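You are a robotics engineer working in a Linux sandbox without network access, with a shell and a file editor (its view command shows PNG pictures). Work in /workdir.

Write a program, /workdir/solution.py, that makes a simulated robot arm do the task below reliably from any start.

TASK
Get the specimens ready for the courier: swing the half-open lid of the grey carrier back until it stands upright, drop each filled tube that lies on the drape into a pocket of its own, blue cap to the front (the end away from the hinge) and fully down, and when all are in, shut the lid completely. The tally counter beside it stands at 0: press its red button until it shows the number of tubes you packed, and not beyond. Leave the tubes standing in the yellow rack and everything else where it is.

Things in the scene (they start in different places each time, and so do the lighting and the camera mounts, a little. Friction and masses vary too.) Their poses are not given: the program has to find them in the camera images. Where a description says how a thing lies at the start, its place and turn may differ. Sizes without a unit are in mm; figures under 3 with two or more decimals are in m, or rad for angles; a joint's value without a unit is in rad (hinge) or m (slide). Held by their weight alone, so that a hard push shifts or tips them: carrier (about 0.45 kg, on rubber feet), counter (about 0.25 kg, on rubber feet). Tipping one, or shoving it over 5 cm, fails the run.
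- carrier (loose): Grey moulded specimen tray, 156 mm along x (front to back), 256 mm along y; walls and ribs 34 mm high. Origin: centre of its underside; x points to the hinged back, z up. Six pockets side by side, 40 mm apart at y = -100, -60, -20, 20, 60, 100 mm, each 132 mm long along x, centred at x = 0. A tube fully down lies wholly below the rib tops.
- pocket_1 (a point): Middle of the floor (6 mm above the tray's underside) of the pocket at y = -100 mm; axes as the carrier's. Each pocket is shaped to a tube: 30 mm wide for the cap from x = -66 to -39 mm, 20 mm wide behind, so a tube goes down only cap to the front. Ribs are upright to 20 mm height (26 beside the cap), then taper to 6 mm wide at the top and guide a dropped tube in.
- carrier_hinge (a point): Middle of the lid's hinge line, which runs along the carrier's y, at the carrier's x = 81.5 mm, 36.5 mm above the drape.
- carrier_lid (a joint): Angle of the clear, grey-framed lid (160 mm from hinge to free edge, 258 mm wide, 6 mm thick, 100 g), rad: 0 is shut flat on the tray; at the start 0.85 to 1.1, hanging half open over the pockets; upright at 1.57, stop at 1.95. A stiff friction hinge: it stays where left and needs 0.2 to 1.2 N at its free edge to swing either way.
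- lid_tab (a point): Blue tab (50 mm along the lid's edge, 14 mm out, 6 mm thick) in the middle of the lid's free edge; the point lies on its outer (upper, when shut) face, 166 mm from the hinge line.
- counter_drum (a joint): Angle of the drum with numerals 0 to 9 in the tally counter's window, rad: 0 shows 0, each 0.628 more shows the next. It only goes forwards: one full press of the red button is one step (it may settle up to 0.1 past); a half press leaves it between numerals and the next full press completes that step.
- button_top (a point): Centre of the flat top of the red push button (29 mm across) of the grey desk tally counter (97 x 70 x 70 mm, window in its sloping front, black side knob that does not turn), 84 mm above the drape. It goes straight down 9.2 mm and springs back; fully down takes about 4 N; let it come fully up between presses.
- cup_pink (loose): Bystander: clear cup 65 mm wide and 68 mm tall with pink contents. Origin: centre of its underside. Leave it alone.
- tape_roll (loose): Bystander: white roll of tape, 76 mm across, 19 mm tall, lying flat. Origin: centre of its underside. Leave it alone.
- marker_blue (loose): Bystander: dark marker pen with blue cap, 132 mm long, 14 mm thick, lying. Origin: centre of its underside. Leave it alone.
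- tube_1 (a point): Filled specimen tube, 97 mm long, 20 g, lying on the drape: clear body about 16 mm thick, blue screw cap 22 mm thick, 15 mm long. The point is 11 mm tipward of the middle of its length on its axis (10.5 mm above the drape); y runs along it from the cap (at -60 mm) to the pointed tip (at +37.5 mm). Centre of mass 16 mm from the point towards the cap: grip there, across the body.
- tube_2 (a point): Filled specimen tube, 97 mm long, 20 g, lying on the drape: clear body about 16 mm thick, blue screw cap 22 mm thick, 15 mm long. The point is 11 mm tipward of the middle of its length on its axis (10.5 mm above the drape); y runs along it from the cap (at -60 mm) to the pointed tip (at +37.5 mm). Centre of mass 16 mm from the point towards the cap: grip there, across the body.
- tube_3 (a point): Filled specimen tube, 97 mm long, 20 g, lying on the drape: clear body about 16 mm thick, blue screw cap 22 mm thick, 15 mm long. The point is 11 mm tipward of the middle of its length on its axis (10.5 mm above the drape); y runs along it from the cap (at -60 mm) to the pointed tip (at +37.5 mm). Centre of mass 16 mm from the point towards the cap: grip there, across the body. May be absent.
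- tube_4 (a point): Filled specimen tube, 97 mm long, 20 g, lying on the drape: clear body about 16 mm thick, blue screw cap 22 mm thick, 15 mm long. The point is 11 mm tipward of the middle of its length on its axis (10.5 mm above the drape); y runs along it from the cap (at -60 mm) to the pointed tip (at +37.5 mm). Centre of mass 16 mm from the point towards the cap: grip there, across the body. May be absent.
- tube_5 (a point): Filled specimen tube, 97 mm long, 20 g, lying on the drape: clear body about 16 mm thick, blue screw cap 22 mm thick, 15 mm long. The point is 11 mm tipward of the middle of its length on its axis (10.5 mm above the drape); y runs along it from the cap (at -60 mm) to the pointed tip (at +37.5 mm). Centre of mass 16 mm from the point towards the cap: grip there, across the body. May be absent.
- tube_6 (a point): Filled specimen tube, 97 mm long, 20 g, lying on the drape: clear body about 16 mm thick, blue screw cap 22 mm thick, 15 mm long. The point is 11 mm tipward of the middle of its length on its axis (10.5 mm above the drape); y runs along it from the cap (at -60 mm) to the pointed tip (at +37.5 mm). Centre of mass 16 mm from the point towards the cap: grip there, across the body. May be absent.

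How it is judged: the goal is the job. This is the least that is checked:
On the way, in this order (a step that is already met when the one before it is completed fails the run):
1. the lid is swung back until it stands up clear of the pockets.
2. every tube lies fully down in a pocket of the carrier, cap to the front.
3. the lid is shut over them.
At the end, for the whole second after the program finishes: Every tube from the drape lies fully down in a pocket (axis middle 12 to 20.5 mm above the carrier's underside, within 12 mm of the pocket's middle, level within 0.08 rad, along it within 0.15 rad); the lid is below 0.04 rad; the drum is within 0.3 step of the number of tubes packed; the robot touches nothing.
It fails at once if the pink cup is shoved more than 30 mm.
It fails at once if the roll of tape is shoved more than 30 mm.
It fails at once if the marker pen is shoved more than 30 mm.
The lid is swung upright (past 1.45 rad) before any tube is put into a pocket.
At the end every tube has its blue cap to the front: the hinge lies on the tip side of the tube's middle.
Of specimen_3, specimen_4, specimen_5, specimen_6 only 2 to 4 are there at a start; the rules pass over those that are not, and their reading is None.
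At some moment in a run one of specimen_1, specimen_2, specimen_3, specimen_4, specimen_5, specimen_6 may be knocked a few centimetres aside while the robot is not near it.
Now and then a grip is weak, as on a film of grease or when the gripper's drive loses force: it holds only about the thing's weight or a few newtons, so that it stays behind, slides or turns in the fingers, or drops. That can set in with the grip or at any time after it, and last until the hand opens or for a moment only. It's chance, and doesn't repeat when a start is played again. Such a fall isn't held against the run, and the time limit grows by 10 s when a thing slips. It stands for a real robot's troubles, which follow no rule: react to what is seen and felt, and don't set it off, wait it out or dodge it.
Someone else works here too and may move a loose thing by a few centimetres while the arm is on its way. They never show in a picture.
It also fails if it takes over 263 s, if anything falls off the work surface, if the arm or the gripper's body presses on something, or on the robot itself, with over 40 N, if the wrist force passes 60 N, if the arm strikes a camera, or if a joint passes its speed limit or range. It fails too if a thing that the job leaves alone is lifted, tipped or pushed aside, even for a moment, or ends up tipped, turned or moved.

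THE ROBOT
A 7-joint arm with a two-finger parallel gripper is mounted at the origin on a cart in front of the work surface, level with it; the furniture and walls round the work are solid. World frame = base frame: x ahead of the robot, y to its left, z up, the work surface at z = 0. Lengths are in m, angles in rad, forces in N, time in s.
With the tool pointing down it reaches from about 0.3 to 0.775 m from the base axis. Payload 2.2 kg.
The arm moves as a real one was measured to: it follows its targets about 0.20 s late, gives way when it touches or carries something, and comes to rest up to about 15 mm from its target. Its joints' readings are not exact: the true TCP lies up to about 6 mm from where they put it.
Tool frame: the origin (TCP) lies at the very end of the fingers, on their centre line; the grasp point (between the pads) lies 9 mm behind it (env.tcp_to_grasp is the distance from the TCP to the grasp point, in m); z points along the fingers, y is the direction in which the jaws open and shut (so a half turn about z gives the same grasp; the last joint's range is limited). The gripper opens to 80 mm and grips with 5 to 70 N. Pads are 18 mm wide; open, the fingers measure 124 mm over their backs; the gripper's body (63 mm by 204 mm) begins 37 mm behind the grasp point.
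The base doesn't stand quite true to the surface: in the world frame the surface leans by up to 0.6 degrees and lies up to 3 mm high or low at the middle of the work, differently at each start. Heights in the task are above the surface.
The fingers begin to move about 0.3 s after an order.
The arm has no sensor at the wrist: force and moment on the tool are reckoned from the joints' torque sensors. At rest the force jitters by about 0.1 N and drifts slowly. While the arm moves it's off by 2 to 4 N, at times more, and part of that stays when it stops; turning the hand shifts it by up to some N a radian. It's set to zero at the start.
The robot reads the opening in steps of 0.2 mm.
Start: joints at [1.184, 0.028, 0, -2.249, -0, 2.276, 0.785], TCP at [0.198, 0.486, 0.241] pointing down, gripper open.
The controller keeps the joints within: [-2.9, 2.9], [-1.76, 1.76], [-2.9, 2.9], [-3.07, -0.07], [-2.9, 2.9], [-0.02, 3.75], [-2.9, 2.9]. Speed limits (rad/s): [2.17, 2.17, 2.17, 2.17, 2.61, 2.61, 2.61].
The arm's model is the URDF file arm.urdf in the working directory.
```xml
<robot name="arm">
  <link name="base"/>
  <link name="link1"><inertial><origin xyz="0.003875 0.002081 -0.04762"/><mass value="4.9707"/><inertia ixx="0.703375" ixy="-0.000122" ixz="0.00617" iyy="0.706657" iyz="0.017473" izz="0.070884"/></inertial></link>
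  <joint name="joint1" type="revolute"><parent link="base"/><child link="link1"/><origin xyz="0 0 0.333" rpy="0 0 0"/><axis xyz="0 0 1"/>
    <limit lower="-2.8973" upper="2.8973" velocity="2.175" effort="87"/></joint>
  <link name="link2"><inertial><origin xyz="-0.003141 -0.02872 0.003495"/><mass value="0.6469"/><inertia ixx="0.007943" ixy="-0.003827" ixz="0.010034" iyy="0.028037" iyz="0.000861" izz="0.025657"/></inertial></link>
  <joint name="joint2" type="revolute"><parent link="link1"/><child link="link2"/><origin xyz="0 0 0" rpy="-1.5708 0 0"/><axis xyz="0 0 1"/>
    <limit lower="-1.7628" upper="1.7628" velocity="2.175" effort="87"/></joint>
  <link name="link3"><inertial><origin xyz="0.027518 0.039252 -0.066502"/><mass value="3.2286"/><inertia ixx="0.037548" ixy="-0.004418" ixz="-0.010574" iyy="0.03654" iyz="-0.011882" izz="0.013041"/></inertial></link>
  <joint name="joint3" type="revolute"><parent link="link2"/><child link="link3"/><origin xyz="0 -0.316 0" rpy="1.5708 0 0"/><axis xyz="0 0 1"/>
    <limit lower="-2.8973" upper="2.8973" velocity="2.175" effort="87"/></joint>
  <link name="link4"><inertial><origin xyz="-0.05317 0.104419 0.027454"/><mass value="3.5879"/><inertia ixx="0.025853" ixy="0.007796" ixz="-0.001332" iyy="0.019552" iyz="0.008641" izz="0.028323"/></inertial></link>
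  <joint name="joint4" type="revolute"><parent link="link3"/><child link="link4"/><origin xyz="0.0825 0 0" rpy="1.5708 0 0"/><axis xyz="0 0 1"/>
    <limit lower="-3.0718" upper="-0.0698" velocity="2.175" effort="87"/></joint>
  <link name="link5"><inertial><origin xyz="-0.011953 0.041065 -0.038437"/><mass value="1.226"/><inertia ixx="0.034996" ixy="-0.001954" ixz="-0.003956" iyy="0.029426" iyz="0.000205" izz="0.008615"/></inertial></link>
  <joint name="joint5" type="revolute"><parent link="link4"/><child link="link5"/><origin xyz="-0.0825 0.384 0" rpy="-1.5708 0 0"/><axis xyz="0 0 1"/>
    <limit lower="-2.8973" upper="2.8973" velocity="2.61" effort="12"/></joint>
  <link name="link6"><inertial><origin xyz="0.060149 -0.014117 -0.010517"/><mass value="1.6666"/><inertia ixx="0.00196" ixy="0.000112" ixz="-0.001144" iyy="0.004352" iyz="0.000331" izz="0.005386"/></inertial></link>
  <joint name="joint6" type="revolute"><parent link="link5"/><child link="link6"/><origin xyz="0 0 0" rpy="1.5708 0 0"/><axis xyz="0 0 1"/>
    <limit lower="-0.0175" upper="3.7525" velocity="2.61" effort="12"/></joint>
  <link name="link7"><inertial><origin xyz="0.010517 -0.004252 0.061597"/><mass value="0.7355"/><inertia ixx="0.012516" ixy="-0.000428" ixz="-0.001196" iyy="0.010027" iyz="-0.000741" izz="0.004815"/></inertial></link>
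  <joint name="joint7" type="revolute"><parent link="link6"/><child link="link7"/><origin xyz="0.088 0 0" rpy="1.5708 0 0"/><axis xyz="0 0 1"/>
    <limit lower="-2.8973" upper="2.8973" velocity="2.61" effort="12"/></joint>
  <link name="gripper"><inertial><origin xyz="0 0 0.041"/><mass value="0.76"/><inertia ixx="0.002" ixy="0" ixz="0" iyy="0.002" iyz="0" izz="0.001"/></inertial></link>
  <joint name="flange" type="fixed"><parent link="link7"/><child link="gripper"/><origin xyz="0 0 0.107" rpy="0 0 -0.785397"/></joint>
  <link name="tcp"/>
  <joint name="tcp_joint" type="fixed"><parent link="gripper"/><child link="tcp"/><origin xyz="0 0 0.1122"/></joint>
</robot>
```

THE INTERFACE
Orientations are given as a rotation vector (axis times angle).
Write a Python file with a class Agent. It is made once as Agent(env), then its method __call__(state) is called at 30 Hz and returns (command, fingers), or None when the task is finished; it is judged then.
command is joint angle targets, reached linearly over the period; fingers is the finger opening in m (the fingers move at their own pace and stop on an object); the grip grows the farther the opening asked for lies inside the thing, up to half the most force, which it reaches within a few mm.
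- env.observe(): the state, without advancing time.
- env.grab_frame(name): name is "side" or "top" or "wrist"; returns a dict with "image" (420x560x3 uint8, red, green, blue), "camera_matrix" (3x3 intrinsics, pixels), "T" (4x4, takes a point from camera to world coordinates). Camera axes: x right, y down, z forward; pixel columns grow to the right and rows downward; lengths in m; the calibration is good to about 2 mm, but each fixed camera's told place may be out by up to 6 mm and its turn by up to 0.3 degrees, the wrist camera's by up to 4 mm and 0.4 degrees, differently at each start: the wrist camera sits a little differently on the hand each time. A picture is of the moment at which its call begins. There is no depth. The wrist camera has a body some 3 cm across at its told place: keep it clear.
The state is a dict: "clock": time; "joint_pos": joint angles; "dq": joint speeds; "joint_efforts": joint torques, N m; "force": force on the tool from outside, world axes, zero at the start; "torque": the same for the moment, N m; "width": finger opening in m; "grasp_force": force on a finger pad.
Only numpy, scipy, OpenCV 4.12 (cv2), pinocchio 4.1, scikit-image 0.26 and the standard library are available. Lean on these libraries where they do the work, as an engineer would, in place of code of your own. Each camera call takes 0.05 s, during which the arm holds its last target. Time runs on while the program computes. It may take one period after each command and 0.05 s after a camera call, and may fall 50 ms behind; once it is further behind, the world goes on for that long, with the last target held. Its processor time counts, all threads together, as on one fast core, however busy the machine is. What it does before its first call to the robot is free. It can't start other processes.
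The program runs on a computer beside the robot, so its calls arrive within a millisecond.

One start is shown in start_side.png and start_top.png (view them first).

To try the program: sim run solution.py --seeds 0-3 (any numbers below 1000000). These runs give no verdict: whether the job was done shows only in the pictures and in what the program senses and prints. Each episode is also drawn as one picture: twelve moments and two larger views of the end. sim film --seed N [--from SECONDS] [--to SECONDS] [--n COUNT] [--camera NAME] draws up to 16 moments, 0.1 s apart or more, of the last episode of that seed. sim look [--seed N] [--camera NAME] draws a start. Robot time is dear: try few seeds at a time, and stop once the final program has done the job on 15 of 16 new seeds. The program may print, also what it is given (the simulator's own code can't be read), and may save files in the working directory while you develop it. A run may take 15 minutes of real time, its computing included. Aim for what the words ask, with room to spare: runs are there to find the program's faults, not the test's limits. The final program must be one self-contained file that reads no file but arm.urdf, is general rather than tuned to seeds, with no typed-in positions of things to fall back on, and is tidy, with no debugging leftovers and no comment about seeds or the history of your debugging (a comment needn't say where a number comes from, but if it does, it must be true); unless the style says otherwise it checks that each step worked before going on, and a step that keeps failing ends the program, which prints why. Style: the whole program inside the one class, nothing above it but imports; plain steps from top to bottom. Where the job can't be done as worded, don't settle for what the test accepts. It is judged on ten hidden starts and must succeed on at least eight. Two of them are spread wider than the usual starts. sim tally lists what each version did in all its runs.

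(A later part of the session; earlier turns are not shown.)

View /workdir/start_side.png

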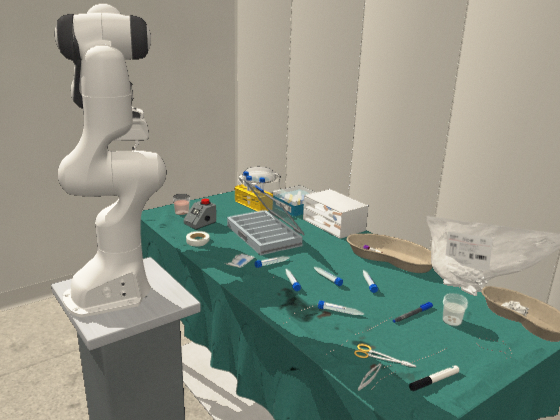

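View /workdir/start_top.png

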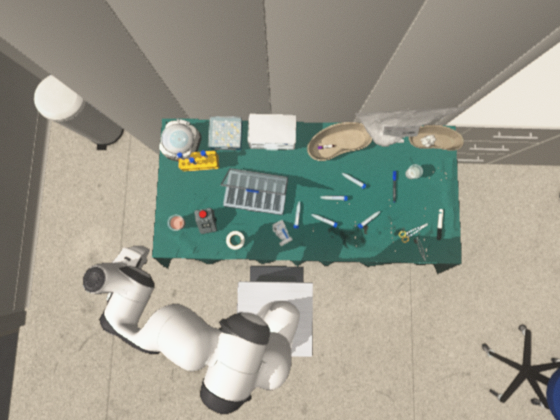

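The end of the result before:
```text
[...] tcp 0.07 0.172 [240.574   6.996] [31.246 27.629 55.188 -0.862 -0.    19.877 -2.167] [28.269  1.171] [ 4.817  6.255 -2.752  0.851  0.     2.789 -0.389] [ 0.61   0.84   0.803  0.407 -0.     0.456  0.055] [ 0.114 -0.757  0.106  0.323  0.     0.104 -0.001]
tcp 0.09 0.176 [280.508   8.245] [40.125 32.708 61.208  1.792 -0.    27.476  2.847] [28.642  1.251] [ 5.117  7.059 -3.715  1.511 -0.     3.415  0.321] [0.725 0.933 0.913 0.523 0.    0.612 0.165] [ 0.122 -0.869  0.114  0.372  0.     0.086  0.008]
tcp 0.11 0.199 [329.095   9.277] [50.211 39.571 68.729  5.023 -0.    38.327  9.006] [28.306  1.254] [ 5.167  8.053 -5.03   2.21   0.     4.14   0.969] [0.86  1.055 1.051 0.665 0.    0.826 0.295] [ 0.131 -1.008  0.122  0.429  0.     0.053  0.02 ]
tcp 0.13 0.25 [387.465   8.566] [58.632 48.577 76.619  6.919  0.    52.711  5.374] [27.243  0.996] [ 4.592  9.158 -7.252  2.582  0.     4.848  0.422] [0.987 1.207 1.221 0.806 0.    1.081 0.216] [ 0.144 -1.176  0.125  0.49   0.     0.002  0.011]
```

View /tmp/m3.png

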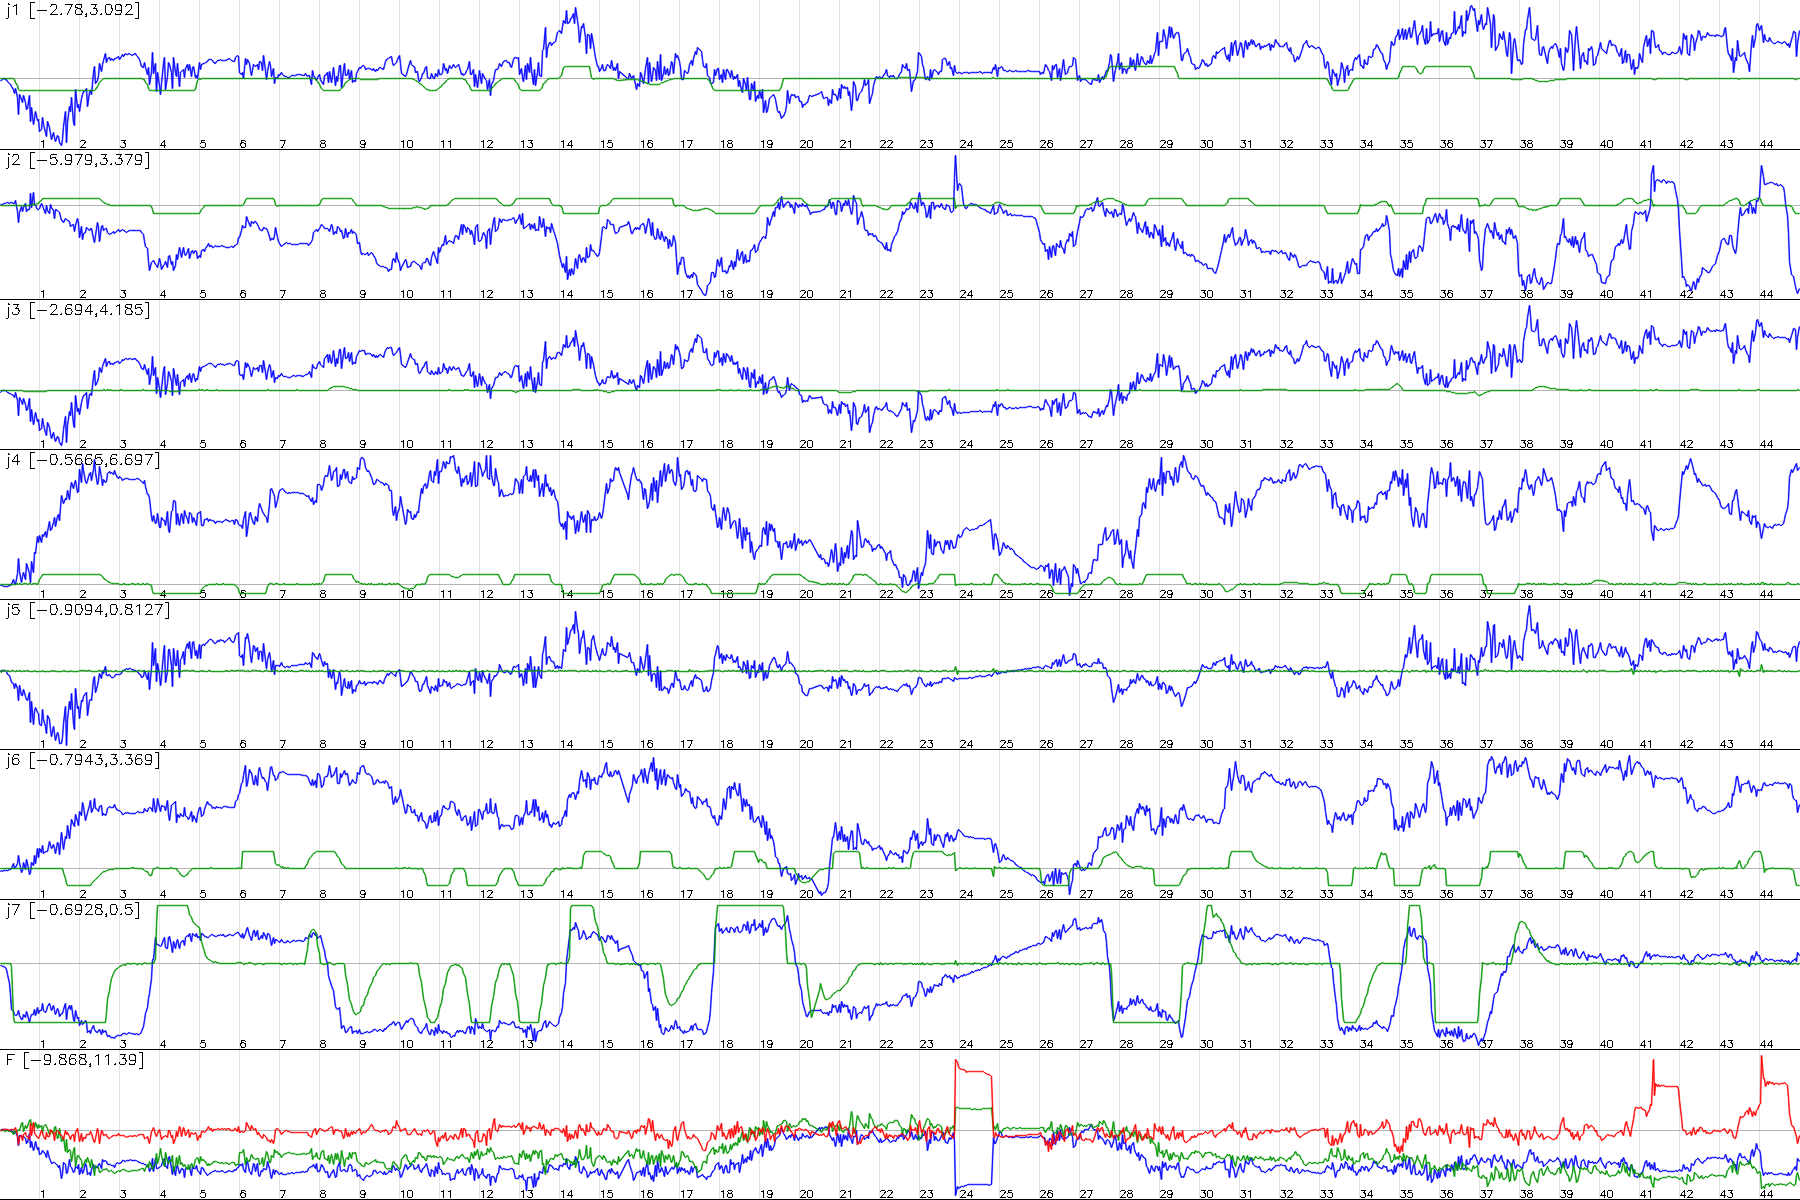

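```bash
cd /workdir; cat > dev/ident2.py <<'E'
exec(open('dev/ident.py').read().split("for frame in")[0])
J=np.array([pin.computeFrameJacobian(m,d,a,m.getFrameId('gripper'),pin.LOCAL_WORLD_ALIGNED) for a in q])
A=np.einsum('nij,nik->njk',J[:,:3],J[:,:3]);B=np.einsum('nij,nik->njk',J[:,3:],J[:,3:])
mv=lambda M,v:np.einsum('njk,nk->nj',M,v)[...,None]; dg=lambda v:v[:,:,None]*np.eye(7)
for dl in (.08,.09,.095,.1,.11):
    e=np.array([np.interp(t-dl,t,c[:,j]) for j in range(7)]).T-q
    X=np.concatenate([mv(B,e),dg(e),-mv(A,dq),-mv(B,dq),-dg(dq),-dg(np.sign(dq)),-dg(dq*0+1),-ID[...,None],-ddq[...,None],J[:,2,:,None],-(np.abs(g)*np.sign(dq))[...,None]],2)
    w=k[:,None]&(np.abs(dq)>.01)
    y=-400*mv(A,e)[...,0][w]; x=np.linalg.lstsq(X[w],y,rcond=None)[0]
    print(dl,np.std(X[w]@x-y).round(3),x[:1],x[1:8],x[8:10],x[10:17],'\n   F',x[17:24],x[24:31],x[31:])
Kq=np.array([40,30,50,25,35,25,10]);Kd=np.array([4,6,5,5,3,2,1])
e=np.array([np.interp(t-.095,t,c[:,j]) for j in range(7)]).T-q
u=(400*mv(A,e)+15*mv(B,e)-37*mv(A,dq)-2*mv(B,dq))[...,0]+Kq*e-Kd*dq-ID-.1*ddq
plot(t[t<40],[(f'j{j+1}',[u[t<40,j],np.clip(dq[t<40,j]*10,-.5,.5)]) for j in range(7)],'/tmp/m3.png',H=150)
E
python3 dev/ident2.py
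```

View /tmp/m3.png

```text
0.08 0.15 [13.756] [25.391 20.356 70.53  15.617  0.    25.655 10.225] [45.077  2.164] [ 3.728  6.12  -3.593  4.223  0.     3.027  1.467] 
   F [0.73  0.597 1.039 0.556 0.    0.571 0.385] [ 0.159 -0.217  0.173 -0.062  0.    -0.078  0.029] [ 1.145  0.111 -1.546  0.014]
0.09 0.136 [13.937] [27.409 19.67  69.188 16.482  0.    24.571 10.619] [42.243  2.069] [ 3.504  5.925 -4.155  4.191 -0.     2.685  1.407] 
   F [ 0.736  0.534  1.027  0.559 -0.     0.548  0.394] [ 0.155 -0.163  0.167 -0.093 -0.    -0.08   0.029] [ 1.062  0.075 -1.614  0.015]
0.095 0.132 [13.934] [28.23  19.081 68.192 16.731 -0.    23.887 10.658] [40.902  2.006] [ 3.338  5.777 -4.463  4.129  0.     2.506  1.353] 
   F [ 0.736  0.499  1.019  0.557 -0.     0.533  0.395] [ 0.153 -0.134  0.163 -0.109 -0.    -0.081  0.029] [ 1.02   0.055 -1.651  0.015]
0.1 0.13 [13.86] [28.887 18.306 66.931 16.834  0.    23.136 10.596] [39.618  1.933] [ 3.133  5.592 -4.797  4.035  0.     2.328  1.287] 
   F [ 0.735  0.462  1.008  0.554 -0.     0.515  0.392] [ 0.151 -0.101  0.158 -0.127  0.    -0.082  0.029] [ 0.976  0.035 -1.688  0.015]
0.11 0.131 [13.592] [28.475 16.871 64.31  16.767 -0.    21.908 10.224] [36.775  1.764] [ 2.577  5.232 -5.394  3.792 -0.     2.004  1.134] 
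   F [0.719 0.398 0.986 0.547 0.    0.485 0.381] [ 0.147 -0.046  0.148 -0.156  0.    -0.083  0.027] [ 0.898  0.002 -1.75   0.016]
```

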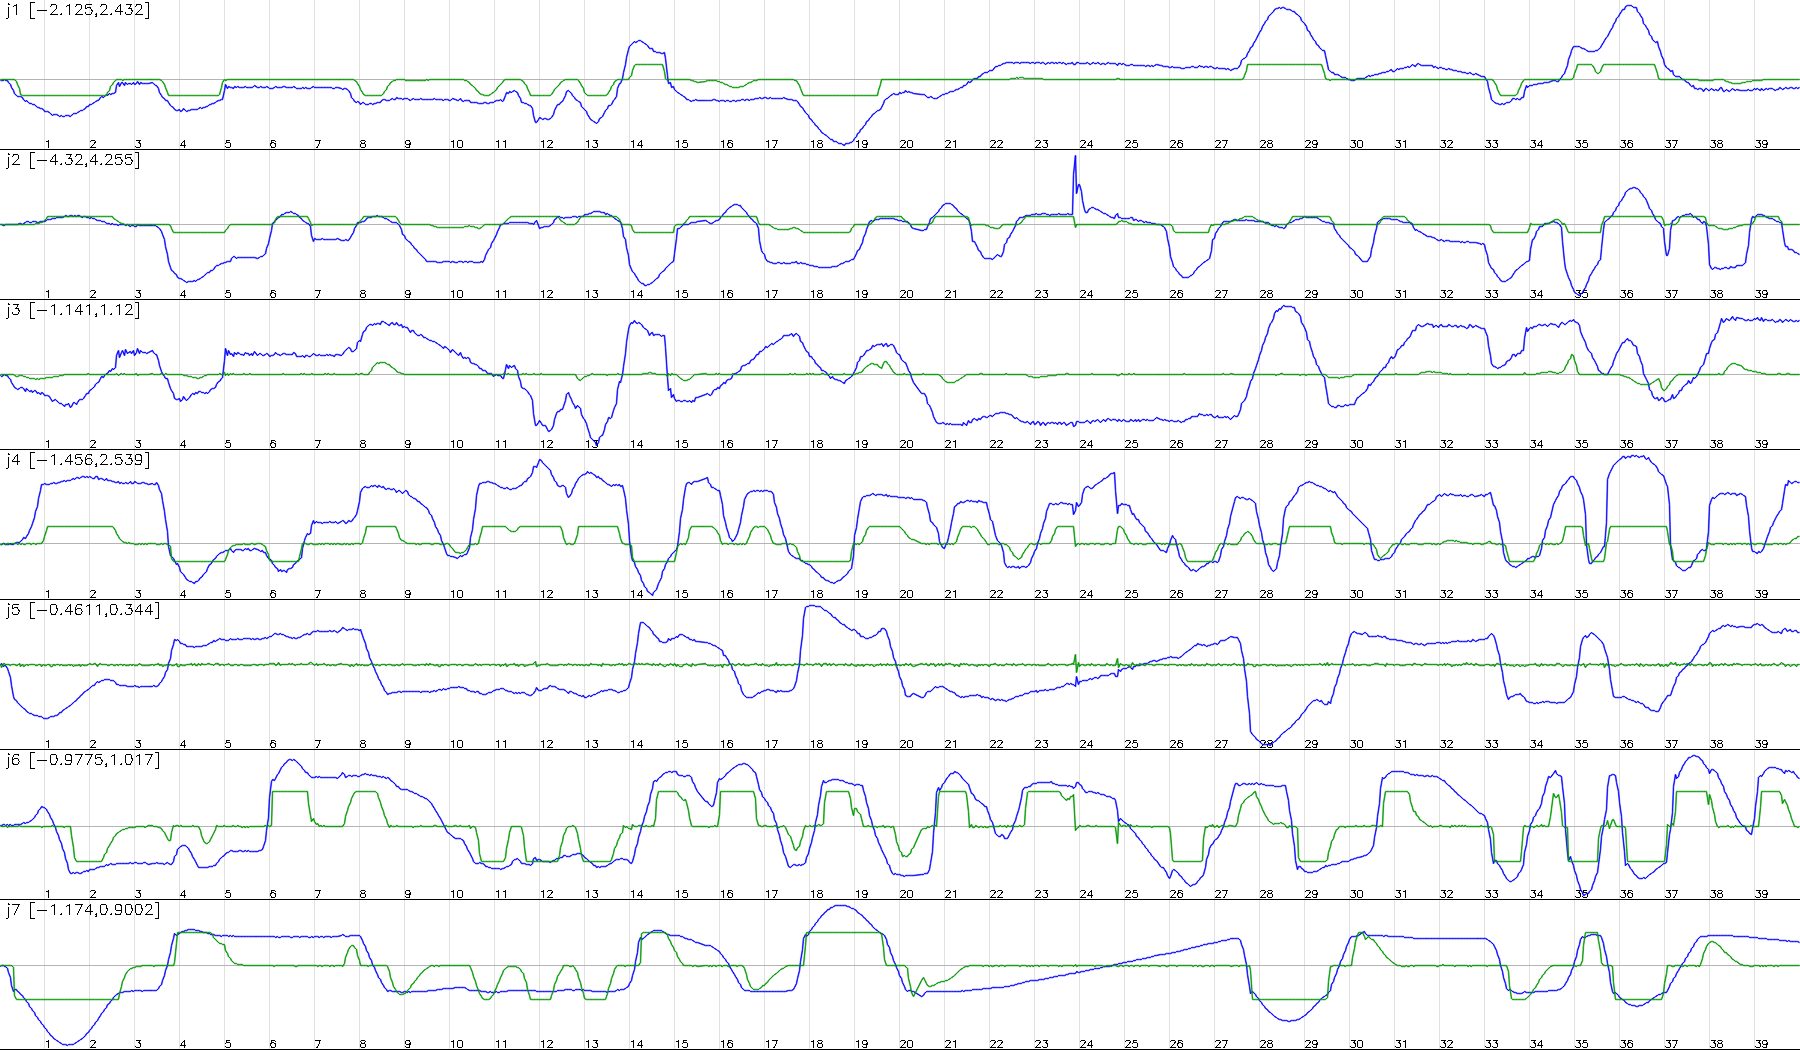

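```bash
cd /workdir; cat > dev/surr.py <<'E'
import sys; sys.path.insert(0,'dev')
import os; os.environ['OMP_NUM_THREADS']='1';os.environ['OPENBLAS_NUM_THREADS']='1'
from probe1 import *
from multiprocessing import Pool
a=Agent(None); m,d=a.m,a.d; G=m.getFrameId('gripper')
Kx=np.array([400]*3+[15]*3);Dx=np.array([37]*3+[2]*3);Kq=np.array([35,25,50,21,35,25,10]);Dq=np.array([5,7,5,5,3,2.4,1.3]);F=np.array([.7,1.25,.85,.9,.6,.5,.42])
def KD(q):
    J=pin.computeFrameJacobian(m,d,q,G,pin.LOCAL_WORLD_ALIGNED); return J.T*Kx@J+np.diag(Kq),J.T*Dx@J+np.diag(Dq),J
q0=a.ik([.5,.18,.12],3,np.array([.3,.3,0,-2.2,0,2.5,-1.9]))
way=[([.45,-.25,.1],1.3,1.8),([.455,-.245,.035],1.35,.7),([.455,-.245,.005],1.35,.6),([.455,-.245,.07],1.35,.6),([.55,.15,.07],3,1.8),([.553,.148,.042],3.02,.5),([.55,.15,.042],3.02,.3),([.55,.15,.14],3.02,.7)]
ref=[];chk=[];p0=np.array([.5,.18,.12]);y0=3;q=q0
for p,y,T in way:
    n=int(T*30)
    for i in range(1,n+1):
        u=i/n;u=u**3*(10-15*u+6*u*u); q=a.ik(p0+(p-p0)*u,y0+(y-y0)*u,q); ref.append(q)
    chk.append(len(ref)); ref+=[q]*20; p0=np.array(p);y0=y
def sim(P,seed):
    r=np.random.default_rng(seed); Ft=F*r.uniform(.75,1.3,7); W=r.uniform(.5,2.8); b=r.normal(0,.1,7)*F
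    fs,eps,lead,kp,ki,acc=P
    q=q0.copy();v=np.zeros(7);cm=[q0]*5;H=[q0]*8;I=np.zeros(7);E=[];V=[]
    for qr in ref:
        H.append(qr); K,D,J=KD(qr); vr=(H[-1]-H[-2])*30; ar=(H[-1]-2*H[-2]+H[-3])*900; e=H[-4]-q+r.normal(0,4e-5,7)
        s=np.tanh(e/eps); I=np.clip(I+ki/30*F*s*(np.abs(vr).max()<.3),-.6*F,.6*F)
        M=pin.crba(m,d,q);M=np.triu(M)+np.triu(M,1).T+.08*np.eye(7)
        cm.append(qr+kp*e+np.linalg.solve(K,acc*M@ar+D@vr+fs*F*np.tanh((e+lead*vr)/eps)+1.7*J[2]+I))
        K,D,J=KD(q); n=6;h=1/30/n; Mi=np.linalg.inv(M+h*D); f=np.zeros(7)
        for k in range(n):
            x=(k+1)/n+.1; c=cm[-4]+(cm[-3]-cm[-4])*x if x<1 else cm[-3]+(cm[-2]-cm[-3])*(x-1)
            vv=v+h*Mi@(K@(c-q)-D@v-W*J[2]+b+f)
            for it in range(6):
                for j in range(7):
                    nf=min(max(f[j]-vv[j]/(h*Mi[j,j]),-Ft[j]),Ft[j]); vv=vv+h*Mi[:,j]*(nf-f[j]); f[j]=nf
            v=vv;q=q+h*v
        E.append(np.linalg.norm(a.fk(q)[:3,3]-a.fk(H[-3])[:3,3])*1e3); V.append(np.linalg.norm(J[:3]@v)*1e3)
    E=np.array(E);c=np.array(chk)
    return [E.mean(),E.max(),E[c+5].mean(),E[c+10].mean(),E[c+10].max(),E[c+18].mean(),E[c+18].max(),np.array(V)[c+10].mean()]
def ev(P): return P,np.mean([sim(P,s) for s in range(4)],0)
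if __name__=='__main__':
    import itertools
    R=Pool(4).map(ev,list(itertools.product((.7,.9),(.001,.003),(.15,.5),(0,.4),(0,.7,2),(0,1))))
    for P,r in sorted(R,key=lambda x:x[1][3])[:20]+[x for x in sorted(R,key=lambda x:x[1][3]) if x[0][5]==0][:6]: print(P,r.round(2))
E
time python3 dev/surr.py
python3 - <<'E'
import sys; sys.path.insert(0,'dev')
from util import *
fr,log=pickle.load(open('data/p1.pkl','rb'))
sheet([(k,fr[k+'_wrist']['image'][100:220,250:410][::-1,::-1]) for k in ['but2']+[f'cnt{i}' for i in range(1,8)]],'/tmp/m.png',4,2.5)
t=np.array([l[0]['clock'] for l in log]); from probe1 import *; a=Agent(None); k=(t>39.5)&(t<46)
plot(t[k],[('z',[np.array([a.fk(l[0]['joint_pos'])[2,3] for l in log])[k]]),('F',list(np.array([l[0]['force'] for l in log])[k].T)),('gf',[np.array([l[0]['grasp_force'] for l in log])[k]])],'/tmp/m3.png')
for l in log:
    if 5.6<l[0]['clock']<7.4 or 24.4<l[0]['clock']<25.4: print(round(l[0]['clock'],2),l[3],round(l[0]['width'],4),round(l[0]['grasp_force'],1),end=' | ')
E
```

View /tmp/m.png

View /tmp/m3.png

```text
(0.7, 0.001, 0.5, 0.4, 2, 1) [1.76 5.37 1.15 0.91 1.62 0.59 0.91 4.16]
(0.9, 0.001, 0.15, 0.4, 0, 1) [1.67 5.68 1.12 1.03 1.69 0.92 1.32 3.02]
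(0.7, 0.001, 0.15, 0.4, 2, 1) [1.85 5.23 1.38 1.05 1.81 0.65 1.14 4.95]
(0.9, 0.001, 0.5, 0.4, 0, 1) [1.68 5.64 1.04 1.07 1.67 0.9  1.34 1.61]
(0.7, 0.003, 0.15, 0.4, 2, 1) [1.96 6.14 1.56 1.08 1.93 0.79 1.22 4.78]
(0.7, 0.003, 0.5, 0.4, 2, 1) [1.89 6.19 1.5  1.09 1.91 0.78 1.31 4.3 ]
(0.7, 0.001, 0.15, 0.4, 0, 1) [1.81 5.17 1.18 1.1  1.92 1.08 1.85 1.44]
(0.9, 0.001, 0.15, 0.4, 0.7, 1) [1.62 6.08 1.29 1.1  1.85 0.61 1.26 4.91]
(0.7, 0.001, 0.5, 0.4, 0, 1) [1.81 5.15 1.15 1.11 1.92 1.09 1.85 1.19]
(0.9, 0.003, 0.5, 0.4, 0, 1) [1.73 5.64 1.12 1.11 1.82 1.02 1.67 0.91]
(0.9, 0.003, 0.15, 0.4, 0, 1) [1.74 5.68 1.21 1.14 2.01 1.   1.82 1.69]
(0.7, 0.003, 0.5, 0.4, 0, 1) [1.83 5.17 1.17 1.15 2.01 1.13 2.   0.4 ]
(0.9, 0.001, 0.5, 0.4, 0.7, 1) [1.65 5.99 1.11 1.18 1.94 0.65 1.21 3.06]
(0.9, 0.001, 0.15, 0, 0, 1) [2.06 6.   1.22 1.22 1.86 1.18 1.63 0.35]
(0.7, 0.003, 0.15, 0.4, 0, 1) [1.89 5.25 1.27 1.23 2.08 1.21 2.03 0.51]
(0.9, 0.001, 0.15, 0.4, 2, 1) [1.85 6.27 1.4  1.25 2.2  0.78 1.33 6.88]
(0.9, 0.001, 0.15, 0, 2, 1) [2.07 6.29 1.22 1.26 2.11 0.81 1.27 4.17]
(0.7, 0.001, 0.5, 0.4, 0.7, 1) [1.88 5.07 1.48 1.26 2.21 0.96 1.94 3.14]
(0.7, 0.001, 0.15, 0.4, 0.7, 1) [1.9  5.26 1.55 1.26 2.14 0.92 1.86 3.68]
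(0.9, 0.003, 0.5, 0, 2, 1) [2.2  7.91 1.47 1.27 1.96 1.04 1.65 3.95]
(0.9, 0.003, 0.15, 0, 2, 0) [ 4.81 17.53  5.09  1.43  2.66  1.55  2.62 19.56]
(0.9, 0.001, 0.15, 0, 0, 0) [ 4.62 17.68  4.75  1.48  2.63  1.23  2.08 14.75]
(0.9, 0.003, 0.15, 0, 0.7, 0) [ 4.7  17.74  4.97  1.53  2.84  1.42  2.26 16.09]
(0.9, 0.001, 0.5, 0, 0, 0) [ 4.74 18.06  5.02  1.6   2.69  1.31  2.11 15.55]
(0.9, 0.001, 0.15, 0, 2, 0) [ 4.82 17.01  5.09  1.6   2.87  1.6   2.8  20.59]
(0.9, 0.003, 0.15, 0, 0, 0) [ 4.72 17.71  4.79  1.62  2.67  1.49  2.49 14.09]
5.62 0.08 0.0799 0.0 | 5.65 0 0.0799 0.0 | 5.73 0 0.0799 0.0 | 5.77 0 0.0799 0.0 | 5.8 0 0.0799 0.0 | 5.83 0 0.0799 0.0 | 5.87 0 0.0799 0.0 | 5.9 0 0.0799 0.0 | 5.93 0 0.0799 0.0 | 5.97 0 0.0799 0.0 | 6.0 0 0.0799 0.0 | 6.03 0 0.0789 0.0 | 6.07 0 0.0766 0.0 | 6.1 0 0.0739 0.0 | 6.13 0 0.0708 0.0 | 6.17 0 0.0675 0.0 | 6.2 0 0.0644 0.0 | 6.23 0 0.0611 0.0 | 6.27 0 0.0578 0.0 | 6.3 0 0.0544 0.0 | 6.33 0 0.0509 0.0 | 6.37 0 0.0476 0.0 | 6.4 0 0.0443 0.0 | 6.43 0 0.041 0.0 | 6.47 0 0.0377 0.0 | 6.5 0 0.0344 0.0 | 6.53 0 0.031 0.0 | 6.57 0 0.0277 0.0 | 6.6 0 0.0244 0.0 | 6.63 0 0.0211 0.0 | 6.67 0 0.0176 0.0 | 6.7 0 0.0143 0.0 | 6.73 0 0.011 0.0 | 6.77 0 0.0077 0.0 | 6.8 0 0.0043 0.0 | 6.83 0 0.0021 0.0 | 6.87 0 0.001 0.0 | 6.9 0 0.0006 0.0 | 6.93 0 0.0004 0.0 | 6.97 0 0.0004 0.0 | 7.0 0 0.0004 0.0 | 7.03 0 0.0004 0.0 | 7.07 0 0.0004 0.0 | 7.1 0 0.0004 0.0 | 7.13 0 0.0004 0.0 | 7.17 0 0.0004 0.0 | 7.2 0 0.0004 0.0 | 7.23 0 0.0004 0.0 | 7.27 0 0.0004 0.0 | 7.3 0 0.0004 0.0 | 7.33 0 0.0004 0.0 | 7.37 0 0.0004 0.0 | 24.43 0.045 0.0449 5.0 | 24.47 0.045 0.0449 5.0 | 24.5 0 0.0449 5.0 | 24.53 0 0.0449 5.0 | 24.57 0 0.0449 5.0 | 24.6 0 0.0449 5.0 | 24.63 0 0.0449 4.9 | 24.67 0 0.0449 4.9 | 24.7 0 0.0449 4.8 | 24.73 0 0.0449 4.7 | 24.77 0 0.0449 4.7 | 24.8 0 0.0449 4.6 | 24.83 0 0.0439 0.1 | 24.87 0 0.0416 0.0 | 24.9 0 0.0387 0.0 | 24.93 0 0.0358 0.0 | 24.97 0 0.0325 0.0 | 25.0 0 0.0292 0.0 | 25.03 0 0.0261 0.0 | 25.07 0 0.0226 0.0 | 25.1 0 0.0193 0.0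 | 25.13 0 0.0161 27.2 | 25.17 0 0.0161 35.0 | 25.2 0 0.0161 35.0 | 25.23 0 0.0161 35.0 | 25.27 0 0.0161 35.0 | 25.3 0 0.0161 35.0 | 25.33 0 0.0161 35.0 | 25.37 0 0.0161 35.0 | 

real	0m32.706s
user	2m4.555s
sys	0m0.176s
```

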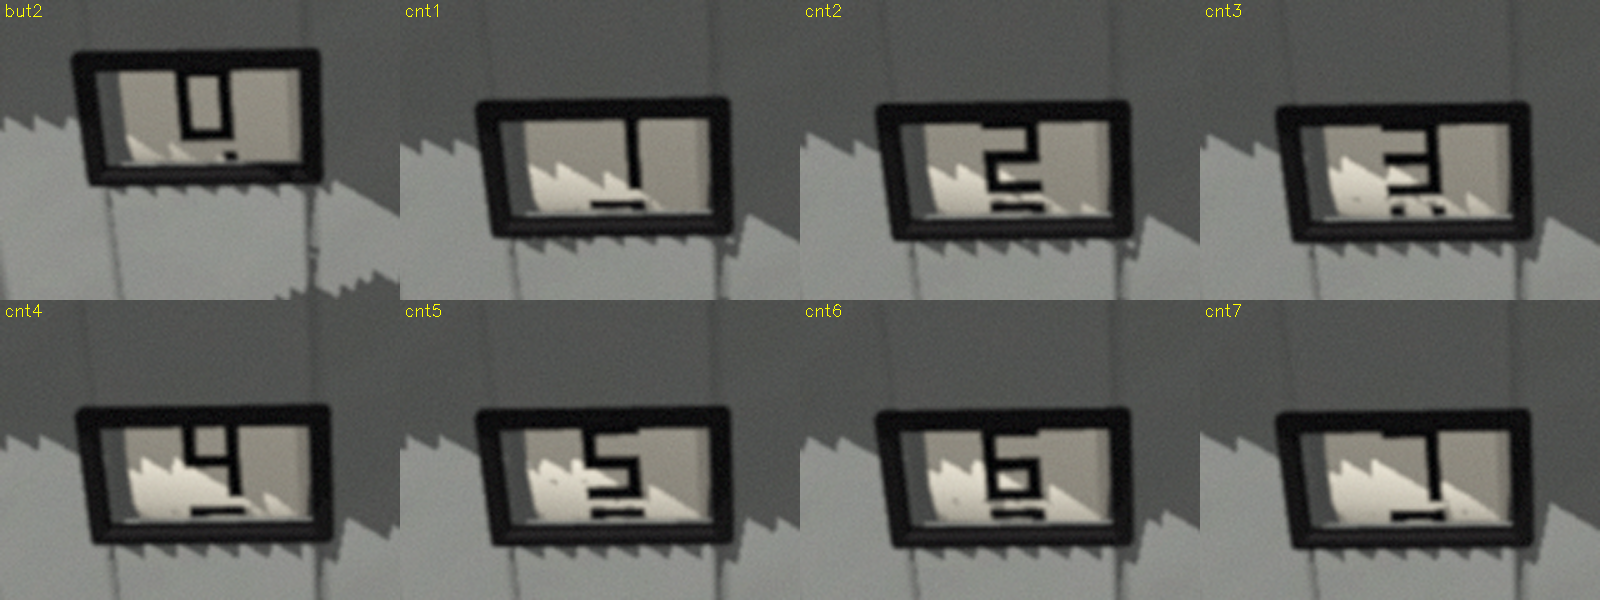

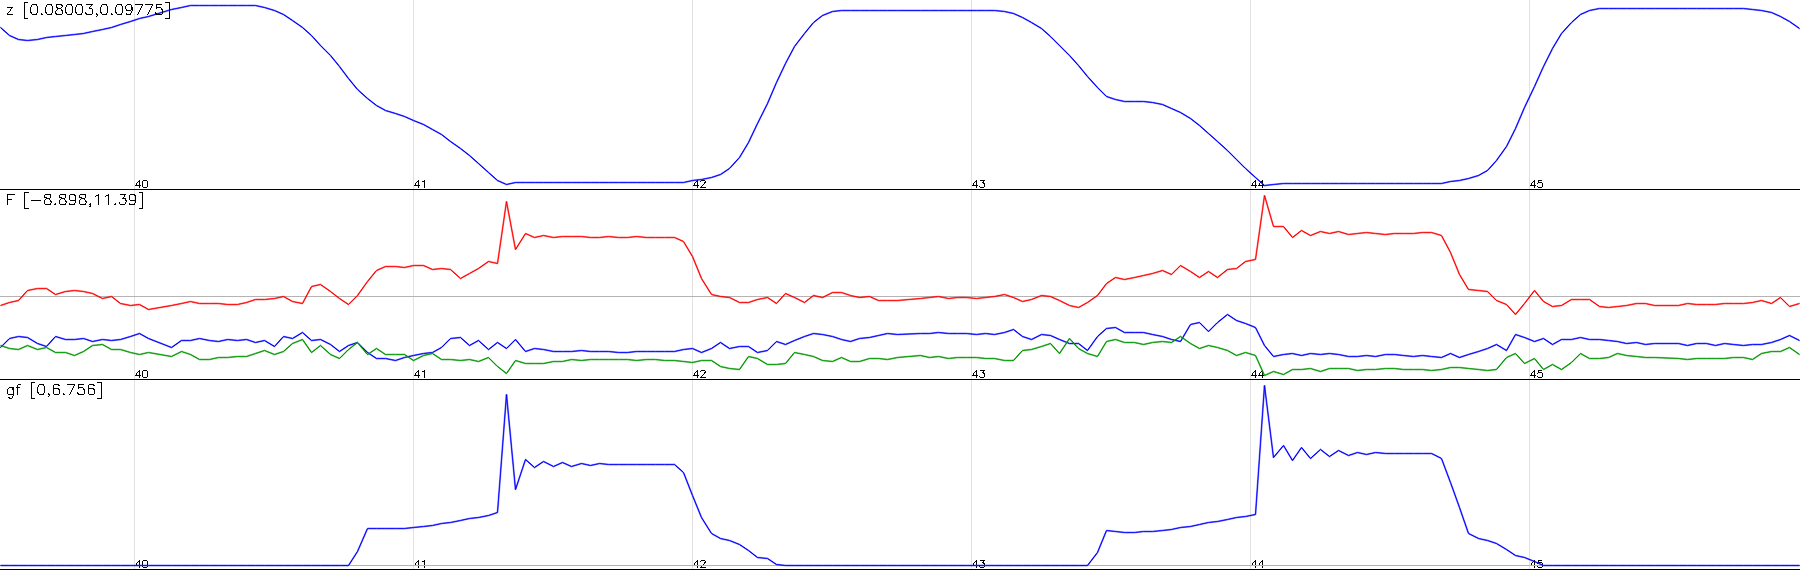

